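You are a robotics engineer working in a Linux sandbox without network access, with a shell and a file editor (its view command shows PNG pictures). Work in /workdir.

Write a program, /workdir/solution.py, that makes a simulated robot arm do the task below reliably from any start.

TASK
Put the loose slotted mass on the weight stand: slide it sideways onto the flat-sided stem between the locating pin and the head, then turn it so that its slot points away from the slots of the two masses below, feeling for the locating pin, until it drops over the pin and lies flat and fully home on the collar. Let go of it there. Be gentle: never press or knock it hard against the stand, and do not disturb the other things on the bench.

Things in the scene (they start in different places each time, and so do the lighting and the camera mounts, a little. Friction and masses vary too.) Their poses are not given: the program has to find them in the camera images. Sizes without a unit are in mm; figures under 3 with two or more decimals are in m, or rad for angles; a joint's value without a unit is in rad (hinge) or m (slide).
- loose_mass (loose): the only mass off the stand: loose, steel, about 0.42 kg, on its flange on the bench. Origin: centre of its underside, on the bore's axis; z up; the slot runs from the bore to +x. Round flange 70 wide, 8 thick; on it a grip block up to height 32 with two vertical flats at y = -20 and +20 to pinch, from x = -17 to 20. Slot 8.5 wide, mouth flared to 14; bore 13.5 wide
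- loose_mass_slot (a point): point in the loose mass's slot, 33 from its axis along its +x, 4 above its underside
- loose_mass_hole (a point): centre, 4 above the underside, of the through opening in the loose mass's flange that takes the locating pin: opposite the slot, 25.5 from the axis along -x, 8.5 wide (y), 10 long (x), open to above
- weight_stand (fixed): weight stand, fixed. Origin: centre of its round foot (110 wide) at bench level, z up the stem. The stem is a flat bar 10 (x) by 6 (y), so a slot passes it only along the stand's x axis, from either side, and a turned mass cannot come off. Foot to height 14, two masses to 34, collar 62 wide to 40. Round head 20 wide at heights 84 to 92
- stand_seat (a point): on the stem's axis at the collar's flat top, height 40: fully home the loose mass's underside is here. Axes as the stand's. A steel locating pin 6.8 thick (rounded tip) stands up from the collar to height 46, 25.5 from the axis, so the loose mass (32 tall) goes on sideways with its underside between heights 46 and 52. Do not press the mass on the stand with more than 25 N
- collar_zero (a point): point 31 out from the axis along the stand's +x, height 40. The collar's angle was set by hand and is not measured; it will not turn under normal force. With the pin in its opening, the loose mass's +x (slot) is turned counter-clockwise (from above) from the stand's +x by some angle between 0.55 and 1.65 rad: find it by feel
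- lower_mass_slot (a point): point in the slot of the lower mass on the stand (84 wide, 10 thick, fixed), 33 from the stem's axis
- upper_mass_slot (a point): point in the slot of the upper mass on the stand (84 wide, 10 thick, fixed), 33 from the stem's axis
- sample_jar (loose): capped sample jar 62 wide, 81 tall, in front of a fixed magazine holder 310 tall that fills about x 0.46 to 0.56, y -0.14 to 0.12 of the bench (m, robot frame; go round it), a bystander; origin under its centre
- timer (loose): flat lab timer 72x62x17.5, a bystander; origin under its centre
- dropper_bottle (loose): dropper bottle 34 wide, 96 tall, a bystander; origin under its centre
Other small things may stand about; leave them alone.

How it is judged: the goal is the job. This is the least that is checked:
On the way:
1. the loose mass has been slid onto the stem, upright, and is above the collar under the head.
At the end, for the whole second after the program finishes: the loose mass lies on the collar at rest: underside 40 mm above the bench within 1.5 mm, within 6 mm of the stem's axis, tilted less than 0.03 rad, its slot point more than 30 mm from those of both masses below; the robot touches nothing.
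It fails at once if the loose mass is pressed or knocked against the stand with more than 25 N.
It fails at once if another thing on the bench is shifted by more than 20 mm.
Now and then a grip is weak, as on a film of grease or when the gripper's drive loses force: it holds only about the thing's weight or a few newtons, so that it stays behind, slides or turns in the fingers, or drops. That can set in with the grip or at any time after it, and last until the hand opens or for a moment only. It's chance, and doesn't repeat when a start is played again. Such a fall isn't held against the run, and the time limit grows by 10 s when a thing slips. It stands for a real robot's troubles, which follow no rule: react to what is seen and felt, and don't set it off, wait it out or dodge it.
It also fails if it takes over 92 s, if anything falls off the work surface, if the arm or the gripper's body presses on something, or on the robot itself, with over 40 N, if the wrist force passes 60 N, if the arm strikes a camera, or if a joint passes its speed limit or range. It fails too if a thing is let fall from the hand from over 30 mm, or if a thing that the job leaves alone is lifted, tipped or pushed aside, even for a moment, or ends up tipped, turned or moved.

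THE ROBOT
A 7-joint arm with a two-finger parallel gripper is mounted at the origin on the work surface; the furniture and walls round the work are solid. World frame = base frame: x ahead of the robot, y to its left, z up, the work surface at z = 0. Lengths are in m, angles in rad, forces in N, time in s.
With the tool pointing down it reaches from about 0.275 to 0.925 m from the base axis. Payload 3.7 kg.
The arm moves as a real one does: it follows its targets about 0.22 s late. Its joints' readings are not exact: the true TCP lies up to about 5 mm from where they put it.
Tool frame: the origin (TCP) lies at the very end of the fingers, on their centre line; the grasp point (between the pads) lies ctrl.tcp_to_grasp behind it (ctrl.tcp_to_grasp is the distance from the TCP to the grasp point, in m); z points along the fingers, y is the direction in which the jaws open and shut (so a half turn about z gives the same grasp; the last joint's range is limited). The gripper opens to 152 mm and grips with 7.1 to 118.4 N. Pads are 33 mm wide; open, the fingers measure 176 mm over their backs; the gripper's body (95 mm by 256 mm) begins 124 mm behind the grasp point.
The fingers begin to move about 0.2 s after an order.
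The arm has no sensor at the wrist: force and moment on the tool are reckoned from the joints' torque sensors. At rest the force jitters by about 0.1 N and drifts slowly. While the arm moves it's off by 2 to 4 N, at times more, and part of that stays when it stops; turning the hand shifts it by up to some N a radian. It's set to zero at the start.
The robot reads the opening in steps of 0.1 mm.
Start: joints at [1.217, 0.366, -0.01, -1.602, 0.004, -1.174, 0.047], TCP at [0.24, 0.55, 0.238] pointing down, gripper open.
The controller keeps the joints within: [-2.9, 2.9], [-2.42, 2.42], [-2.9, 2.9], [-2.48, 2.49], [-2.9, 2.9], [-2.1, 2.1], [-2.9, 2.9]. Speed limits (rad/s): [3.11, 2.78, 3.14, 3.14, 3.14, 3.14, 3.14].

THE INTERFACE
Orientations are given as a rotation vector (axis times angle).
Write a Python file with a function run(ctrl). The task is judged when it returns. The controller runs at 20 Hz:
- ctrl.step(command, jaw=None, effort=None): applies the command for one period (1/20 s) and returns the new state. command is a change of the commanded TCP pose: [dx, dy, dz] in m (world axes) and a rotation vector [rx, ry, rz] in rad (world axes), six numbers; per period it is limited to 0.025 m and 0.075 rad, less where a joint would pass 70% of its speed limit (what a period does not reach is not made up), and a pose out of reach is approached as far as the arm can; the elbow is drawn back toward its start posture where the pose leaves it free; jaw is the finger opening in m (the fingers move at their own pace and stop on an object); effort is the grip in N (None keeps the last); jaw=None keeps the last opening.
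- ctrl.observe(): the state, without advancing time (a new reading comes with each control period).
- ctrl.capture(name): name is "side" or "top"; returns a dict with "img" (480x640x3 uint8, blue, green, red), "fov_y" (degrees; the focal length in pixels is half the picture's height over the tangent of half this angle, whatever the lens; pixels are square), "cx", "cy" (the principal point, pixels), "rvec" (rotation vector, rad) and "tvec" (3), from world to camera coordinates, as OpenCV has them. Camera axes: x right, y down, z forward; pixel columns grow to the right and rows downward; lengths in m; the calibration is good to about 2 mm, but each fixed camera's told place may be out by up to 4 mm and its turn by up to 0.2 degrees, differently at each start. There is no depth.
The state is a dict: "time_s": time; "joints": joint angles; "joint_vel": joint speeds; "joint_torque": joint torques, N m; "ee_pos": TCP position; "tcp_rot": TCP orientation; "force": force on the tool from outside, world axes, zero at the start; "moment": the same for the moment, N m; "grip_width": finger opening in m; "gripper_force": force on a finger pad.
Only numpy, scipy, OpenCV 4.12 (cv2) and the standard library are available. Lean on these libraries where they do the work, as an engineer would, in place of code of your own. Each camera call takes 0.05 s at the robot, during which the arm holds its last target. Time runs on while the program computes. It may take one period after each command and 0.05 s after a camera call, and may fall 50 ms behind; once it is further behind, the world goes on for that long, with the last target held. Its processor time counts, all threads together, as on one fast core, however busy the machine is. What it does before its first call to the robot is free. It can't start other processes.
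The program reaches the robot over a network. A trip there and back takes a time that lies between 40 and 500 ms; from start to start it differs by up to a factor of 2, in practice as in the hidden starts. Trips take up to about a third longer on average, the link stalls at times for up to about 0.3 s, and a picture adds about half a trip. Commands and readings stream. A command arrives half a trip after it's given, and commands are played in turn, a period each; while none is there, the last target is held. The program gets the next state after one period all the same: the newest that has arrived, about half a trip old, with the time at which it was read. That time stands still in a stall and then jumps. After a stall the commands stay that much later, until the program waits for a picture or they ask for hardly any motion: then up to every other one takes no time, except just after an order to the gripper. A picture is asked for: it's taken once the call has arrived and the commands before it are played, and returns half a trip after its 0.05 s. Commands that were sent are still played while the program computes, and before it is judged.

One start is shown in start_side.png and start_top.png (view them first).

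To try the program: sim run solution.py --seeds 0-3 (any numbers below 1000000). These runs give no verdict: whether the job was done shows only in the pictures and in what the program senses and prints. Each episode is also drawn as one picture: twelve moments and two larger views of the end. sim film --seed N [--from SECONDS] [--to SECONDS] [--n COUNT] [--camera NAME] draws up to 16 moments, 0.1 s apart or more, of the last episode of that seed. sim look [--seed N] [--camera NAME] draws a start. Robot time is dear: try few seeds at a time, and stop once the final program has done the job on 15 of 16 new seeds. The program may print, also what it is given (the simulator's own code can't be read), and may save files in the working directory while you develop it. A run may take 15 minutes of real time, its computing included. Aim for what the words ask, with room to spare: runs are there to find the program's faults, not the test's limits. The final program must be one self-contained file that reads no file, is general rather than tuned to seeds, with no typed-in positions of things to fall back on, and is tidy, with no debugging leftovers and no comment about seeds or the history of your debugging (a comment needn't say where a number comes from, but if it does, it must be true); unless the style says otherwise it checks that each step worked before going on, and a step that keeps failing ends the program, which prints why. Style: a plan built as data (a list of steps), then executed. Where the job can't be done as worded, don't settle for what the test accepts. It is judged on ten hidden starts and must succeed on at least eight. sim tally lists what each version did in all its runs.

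View /workdir/start_side.png

View /workdir/start_top.png

```bash
cd /workdir; ls -la; sim --help; sim run --help; sim look --help; sim film --help; nproc; python3 -V; python3 -c "import matplotlib"
```

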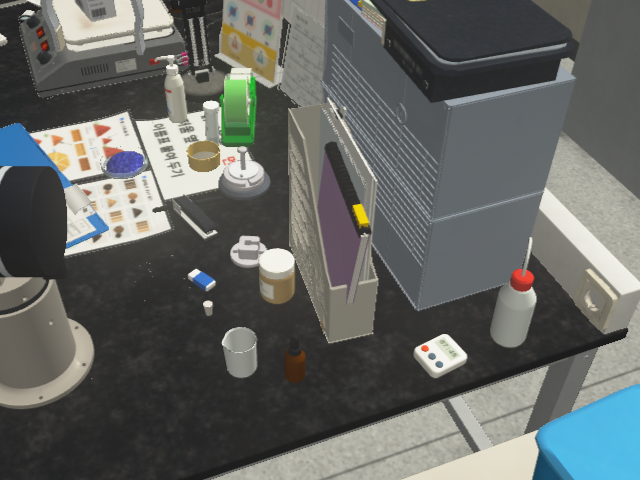

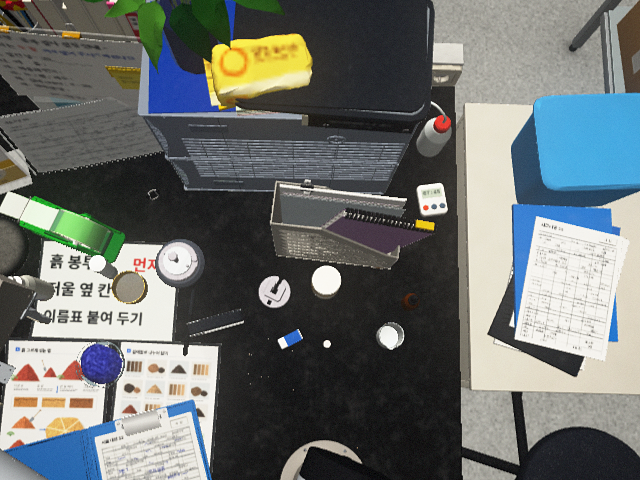

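```text
total 948
drwxr-xr-x  3 agent agent   4096 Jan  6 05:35 .
drwxr-xr-x 23 root  root    4096 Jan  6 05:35 ..
drwxr-xr-x  2 agent agent   4096 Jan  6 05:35 pics
-rw-r--r--  1 agent agent 399778 Jan  1  1970 start_side.png
-rw-r--r--  1 agent agent 554261 Jan  1  1970 start_top.png
usage: sim [-h] {run,look,film,tally} ...

positional arguments:
  {run,look,film,tally}

options:
  -h, --help            show this help message and exit
usage: sim run [-h] [--seeds SEEDS] [--film] program

positional arguments:
  program

options:
  -h, --help     show this help message and exit
  --seeds SEEDS
  --film
usage: sim look [-h] [--seed SEED] [--camera CAMERA]

options:
  -h, --help       show this help message and exit
  --seed SEED
  --camera CAMERA
usage: sim film [-h] [--seed SEED] [--from START] [--to STOP] [--n N]
                [--camera CAMERA]

options:
  -h, --help       show this help message and exit
  --seed SEED
  --from START
  --to STOP
  --n N
  --camera CAMERA
4
Python 3.13.15
Traceback (most recent call last):
  File "<string>", line 1, in <module>
    import matplotlib
ModuleNotFoundError: No module named 'matplotlib'
```

```bash
cd /workdir; sim tally; for s in 1 2 3; do sim look --seed $s; done; ls -la . pics
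```

```text
no runs yet
picture: /workdir/pics/look_1.png
picture: /workdir/pics/look_2.png
picture: /workdir/pics/look_3.png
.:
total 948
drwxr-xr-x  3 agent agent   4096 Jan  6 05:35 .
drwxr-xr-x 23 root  root    4096 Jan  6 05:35 ..
drwxr-xr-x  2 agent agent   4096 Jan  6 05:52 pics
-rw-r--r--  1 agent agent 399778 Jan  1  1970 start_side.png
-rw-r--r--  1 agent agent 554261 Jan  1  1970 start_top.png

pics:
total 1232
drwxr-xr-x 2 agent agent   4096 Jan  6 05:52 .
drwxr-xr-x 3 agent agent   4096 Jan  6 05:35 ..
-rw-r--r-- 1 agent agent 414997 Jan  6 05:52 look_1.png
-rw-r--r-- 1 agent agent 418710 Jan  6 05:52 look_2.png
-rw-r--r-- 1 agent agent 413398 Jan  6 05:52 look_3.png
```

View /workdir/pics/look_1.png

```bash
cd /workdir; mkdir -p data; cat > grab.py <<'E'
import numpy as np, cv2, pickle, os, time
def run(ctrl):
    s=ctrl.observe()
    d={'s':s,'tg':ctrl.tcp_to_grasp}
    for n in ('top','side'):
        d[n]=[ctrl.capture(n) for i in range(3)]
        print(ctrl.observe()['time_s'])
    print({k:v for k,v in d['top'][0].items() if k!='img'},{k:v for k,v in d['side'][0].items() if k!='img'})
    print(s, ctrl.tcp_to_grasp)
    name='data/g_%06d.pkl'%(int(abs(d['top'][0]['tvec'][0])*1e8)%1000000)
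    print(name)
    pickle.dump(d,open(name,'wb'))
E
time sim run grab.py --seeds 0-7; ls data
```

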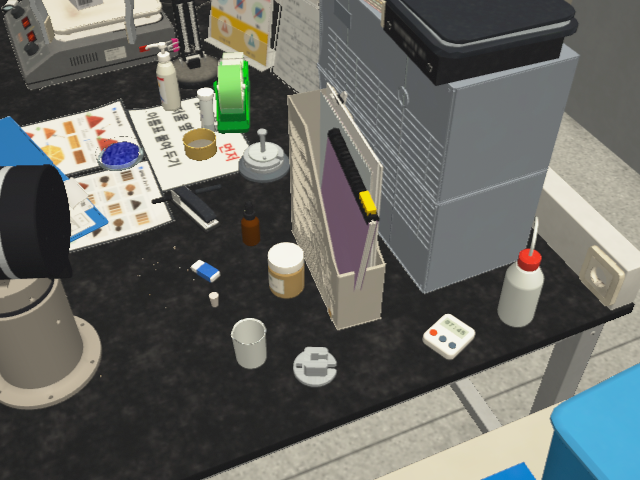

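```text
seed 0: ran (2.63 s)
  peaks (forces smoothed over 0.04 s; joint_speed as a share of its limit): {'wrist_N': 0.03, 'joint_speed': 0.0}
  printed:
    0.6
    1.2833
    {'fov_y': 42.20747509910865, 'cx': 311.40300896990254, 'cy': 246.84357415343683, 'rvec': array([ 2.11324087, -2.11996728,  0.21439703]), 'tvec': array([0.07217717, 0.50782939, 1.26855833])} {'fov_y': 36.21792917158902, 'cx': 309.7541534570903, 'cy': 241.63614519538694, 'rvec': array([ 2.26897935, -0.50245436,  0.19736186]), 'tvec': array([-0.42625046,  0.21246917,  1.17433115])}
    {'time_s': 0.0, 'joints': array([ 1.2167984 ,  0.36685946, -0.01000269, -1.60257612,  0.00402793,
           -1.17370675,  0.04680339]), 'joint_vel': array([-0.00367774, -0.00153294, -0.00304849, -0.00016727,  0.00161083,
            0.00517876,  0.00069199]), 'joint_torque': array([-1.78639342e-02, -4.99431029e+01, -2.38975586e+00,  2.13390313e+01,
           -1.12462292e+00,  7.69354277e-03,  1.27228610e-02]), 'ee_pos': array([0.23987267, 0.54941042, 0.23775882]), 'tcp_rot': array([ 2.62793731e+00,  1.72004167e+00, -2.06135733e-03]), 'force': array([0., 0., 0.]), 'moment': array([-0.00147392, -0.00095338, -0.002217  ]), 'gripper_force': 0.0, 'grip_width': 0.152475} 0.0115
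    data/g_217716.pkl
seed 1: ran (2.6 s)
  peaks (forces smoothed over 0.04 s; joint_speed as a share of its limit): {'wrist_N': 0.03, 'joint_speed': 0.0}
  printed:
    0.6
    1.2417
    {'fov_y': 42.20747509910865, 'cx': 311.40300896990254, 'cy': 246.84357415343683, 'rvec': array([ 2.1123076 , -2.15215932,  0.19475228]), 'tvec': array([0.05985894, 0.47729312, 1.27778852])} {'fov_y': 36.21792917158902, 'cx': 309.7541534570903, 'cy': 241.63614519538694, 'rvec': array([ 2.30552228, -0.48215827,  0.19232791]), 'tvec': array([-0.43518622,  0.19133338,  1.191246  ])}
    {'time_s': 0.0, 'joints': array([ 1.21680061,  0.36686148, -0.01000576, -1.60257831,  0.00402856,
           -1.17370091,  0.04679903]), 'joint_vel': array([-0.00315051, -0.00019397,  0.00383021,  0.00295177,  0.0020634 ,
            0.00244205,  0.00172493]), 'joint_torque': array([-1.60178652e-02, -4.99293663e+01, -2.38315222e+00,  2.13553831e+01,
           -1.11238661e+00,  1.29693235e-02,  1.25077842e-02]), 'ee_pos': array([0.23987314, 0.54941099, 0.23775683]), 'tcp_rot': array([ 2.62793477e+00,  1.72004648e+00, -2.05877667e-03]), 'force': array([0., 0., 0.]), 'moment': array([ 0.00218776, -0.0050055 ,  0.00148093]), 'gripper_force': 0.0, 'grip_width': 0.152475} 0.0115
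    data/g_985894.pkl
seed 2: ran (2.33 s)
  peaks (forces smoothed over 0.04 s; joint_speed as a share of its limit): {'wrist_N': 0.03, 'joint_speed': 0.0}
  printed:
    0.475
    1.0
    {'fov_y': 42.20747509910865, 'cx': 311.40300896990254, 'cy': 246.84357415343683, 'rvec': array([ 2.08562332, -2.14785787,  0.20100108]), 'tvec': array([0.07235513, 0.49014721, 1.29716031])} {'fov_y': 36.21792917158902, 'cx': 309.7541534570903, 'cy': 241.63614519538694, 'rvec': array([ 2.26442464, -0.47898554,  0.19357026]), 'tvec': array([-0.43659045,  0.23540108,  1.18342267])}
    {'time_s': 0.0, 'joints': array([ 1.21680358,  0.36686156, -0.01000435, -1.60257632,  0.00402615,
           -1.17369914,  0.0468005 ]), 'joint_vel': array([ 0.00217519,  0.00124454,  0.00209812, -0.00279574,  0.00161833,
            0.00060239,  0.00061043]), 'joint_torque': array([-1.81117460e-02, -4.99419749e+01, -2.40368251e+00,  2.13388815e+01,
           -1.12085966e+00,  8.62581989e-03, -2.13534220e-03]), 'ee_pos': array([0.23987232, 0.54941362, 0.23775763]), 'tcp_rot': array([ 2.62793219e+00,  1.72005185e+00, -2.05252560e-03]), 'force': array([0., 0., 0.]), 'moment': array([ 0.00055098,  0.0028745 , -0.00156556]), 'gripper_force': 0.0, 'grip_width': 0.152475} 0.0115
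    data/g_235512.pkl
seed 3: ran (2.44 s)
  peaks (forces smoothed over 0.04 s; joint_speed as a share of its limit): {'wrist_N': 0.03, 'joint_speed': 0.0}
  printed:
    0.525
    1.0917
    {'fov_y': 42.20747509910865, 'cx': 311.40300896990254, 'cy': 246.84357415343683, 'rvec': array([ 2.1095568 , -2.13704931,  0.18926815]), 'tvec': array([0.06584087, 0.4905079 , 1.29530195])} {'fov_y': 36.21792917158902, 'cx': 309.7541534570903, 'cy': 241.63614519538694, 'rvec': array([ 2.28506404, -0.44625423,  0.22497861]), 'tvec': array([-0.44058198,  0.19571181,  1.18641992])}
    {'time_s': 0.0, 'joints': array([ 1.21680144,  0.36686116, -0.01000655, -1.60257657,  0.00403152,
           -1.17370207,  0.0468012 ]), 'joint_vel': array([ 0.00029321,  0.00195612, -0.00077405, -0.00195628, -0.00012843,
           -0.0024884 ,  0.00014026]), 'joint_torque': array([-4.16561175e-03, -4.99361089e+01, -2.39651083e+00,  2.13263366e+01,
           -1.12121678e+00,  1.65988328e-02,  1.53746518e-02]), 'ee_pos': array([0.23987221, 0.54941181, 0.23775762]), 'tcp_rot': array([ 2.62793965e+00,  1.72004364e+00, -2.05989658e-03]), 'force': array([0., 0., 0.]), 'moment': array([-0.00145605, -0.00202417, -0.00309531]), 'gripper_force': 0.0, 'grip_width': 0.152475} 0.0115
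    data/g_584086.pkl
seed 4: ran (2.36 s)
  peaks (forces smoothed over 0.04 s; joint_speed as a share of its limit): {'wrist_N': 0.03, 'joint_speed': 0.0}
  printed:
    0.4833
    1.0167
    {'fov_y': 42.20747509910865, 'cx': 311.40300896990254, 'cy': 246.84357415343683, 'rvec': array([ 2.0357279 , -2.19064459,  0.21663031]), 'tvec': array([0.08780123, 0.5091978 , 1.26128787])} {'fov_y': 36.21792917158902, 'cx': 309.7541534570903, 'cy': 241.63614519538694, 'rvec': array([ 2.29080828, -0.46913156,  0.22499152]), 'tvec': array([-0.44997879,  0.20687501,  1.18163716])}
    {'time_s': 0.0, 'joints': array([ 1.21680113,  0.36686157, -0.01000497, -1.6025748 ,  0.00402902,
           -1.17370222,  0.04679641]), 'joint_vel': array([-0.00111475, -0.00164081, -0.00171775,  0.00068304,  0.00125436,
           -0.0010169 ,  0.00013091]), 'joint_torque': array([-1.31821622e-02, -4.99530919e+01, -2.40153060e+00,  2.13414006e+01,
           -1.12746569e+00,  2.67096507e-02, -5.46300908e-03]), 'ee_pos': array([0.23987281, 0.54941281, 0.23775813]), 'tcp_rot': array([ 2.62793309e+00,  1.72005236e+00, -2.05676457e-03]), 'force': array([0., 0., 0.]), 'moment': array([ 0.00574929, -0.00412938,  0.00617408]), 'gripper_force': 0.0, 'grip_width': 0.152475} 0.0115
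    data/g_780122.pkl
seed 5: ran (2.41 s)
  peaks (forces smoothed over 0.04 s; joint_speed as a share of its limit): {'wrist_N': 0.03, 'joint_speed': 0.0}
  printed:
    0.5
    1.0667
    {'fov_y': 42.20747509910865, 'cx': 311.40300896990254, 'cy': 246.84357415343683, 'rvec': array([ 2.07227428, -2.15011258,  0.22146563]), 'tvec': array([0.0737117 , 0.49831004, 1.29410277])} {'fov_y': 36.21792917158902, 'cx': 309.7541534570903, 'cy': 241.63614519538694, 'rvec': array([ 2.27455128, -0.45251823,  0.17725956]), 'tvec': array([-0.42550006,  0.21389084,  1.18565588])}
    {'time_s': 0.0, 'joints': array([ 1.21680161,  0.36685923, -0.01000554, -1.60257994,  0.00402943,
           -1.173705  ,  0.04679574]), 'joint_vel': array([-0.00184073, -0.00323571,  0.00103384, -0.00022348,  0.00146079,
           -0.00484194, -0.00195946]), 'joint_torque': array([-7.45269993e-03, -4.99564283e+01, -2.38894087e+00,  2.13200138e+01,
           -1.12994447e+00,  5.21438087e-03,  1.83285214e-02]), 'ee_pos': array([0.23987129, 0.54940909, 0.23775747]), 'tcp_rot': array([ 2.62793012e+00,  1.72005122e+00, -2.06402510e-03]), 'force': array([0., 0., 0.]), 'moment': array([-0.00048588,  0.00130055,  0.00208479]), 'gripper_force': 0.0, 'grip_width': 0.152475} 0.0115
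    data/g_371170.pkl
seed 6: ran (2.29 s)
  peaks (forces smoothed over 0.04 s; joint_speed as a share of its limit): {'wrist_N': 0.03, 'joint_speed': 0.0}
  printed:
    0.4583
    0.95
    {'fov_y': 42.20747509910865, 'cx': 311.40300896990254, 'cy': 246.84357415343683, 'rvec': array([ 2.14441584, -2.09448694,  0.19892357]), 'tvec': array([0.03891194, 0.48628299, 1.29653333])} {'fov_y': 36.21792917158902, 'cx': 309.7541534570903, 'cy': 241.63614519538694, 'rvec': array([ 2.2783506 , -0.45869876,  0.20678055]), 'tvec': array([-0.43110094,  0.2117857 ,  1.19769738])}
    {'time_s': 0.0, 'joints': array([ 1.21679821,  0.36685887, -0.01000562, -1.60257752,  0.00402542,
           -1.17369952,  0.04679956]), 'joint_vel': array([ 0.00016536, -0.00192306, -0.00121307,  0.00094972,  0.00060539,
           -0.00123717,  0.00047235]), 'joint_torque': array([-1.53293823e-03, -4.99300782e+01, -2.38916963e+00,  2.13414955e+01,
           -1.13601428e+00,  1.56669699e-02,  2.91722352e-03]), 'ee_pos': array([0.23987595, 0.54941121, 0.23775885]), 'tcp_rot': array([ 2.62793659e+00,  1.72004470e+00, -2.05009777e-03]), 'force': array([0., 0., 0.]), 'moment': array([0.00252936, 0.00092046, 0.00117314]), 'gripper_force': 0.0, 'grip_width': 0.152475} 0.0115
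    data/g_891193.pkl
seed 7: ran (2.55 s)
  peaks (forces smoothed over 0.04 s; joint_speed as a share of its limit): {'wrist_N': 0.03, 'joint_speed': 0.0}
  printed:
    0.575
    1.2
    {'fov_y': 42.20747509910865, 'cx': 311.40300896990254, 'cy': 246.84357415343683, 'rvec': array([ 2.12560913, -2.15297714,  0.22361395]), 'tvec': array([0.04093961, 0.48419025, 1.27160048])} {'fov_y': 36.21792917158902, 'cx': 309.7541534570903, 'cy': 241.63614519538694, 'rvec': array([ 2.26523124, -0.43596117,  0.21717725]), 'tvec': array([-0.43630467,  0.19434849,  1.18249985])}
    {'time_s': 0.0, 'joints': array([ 1.21679901,  0.36686165, -0.01000609, -1.60258078,  0.00402903,
           -1.17370428,  0.04679944]), 'joint_vel': array([ 9.08878821e-05,  2.76726658e-04,  2.89619942e-03, -2.23356285e-03,
            1.20016755e-03,  1.11584228e-03, -1.21923488e-03]), 'joint_torque': array([ 1.03220137e-02, -4.99514999e+01, -2.41201556e+00,  2.13542072e+01,
           -1.12847567e+00, -7.07460129e-03,  1.37324651e-02]), 'ee_pos': array([0.23987301, 0.54940792, 0.23775573]), 'tcp_rot': array([ 2.62793419e+00,  1.72004139e+00, -2.06671415e-03]), 'force': array([0., 0., 0.]), 'moment': array([-0.00308753,  0.00206767,  0.00560145]), 'gripper_force': 0.0, 'grip_width': 0.152475} 0.0115
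    data/g_093961.pkl
8 run
g_093961.pkl
g_217716.pkl
g_235512.pkl
g_371170.pkl
g_584086.pkl
g_780122.pkl
g_891193.pkl
g_985894.pkl

real	0m10.733s
user	0m0.024s
sys	0m0.008s
```

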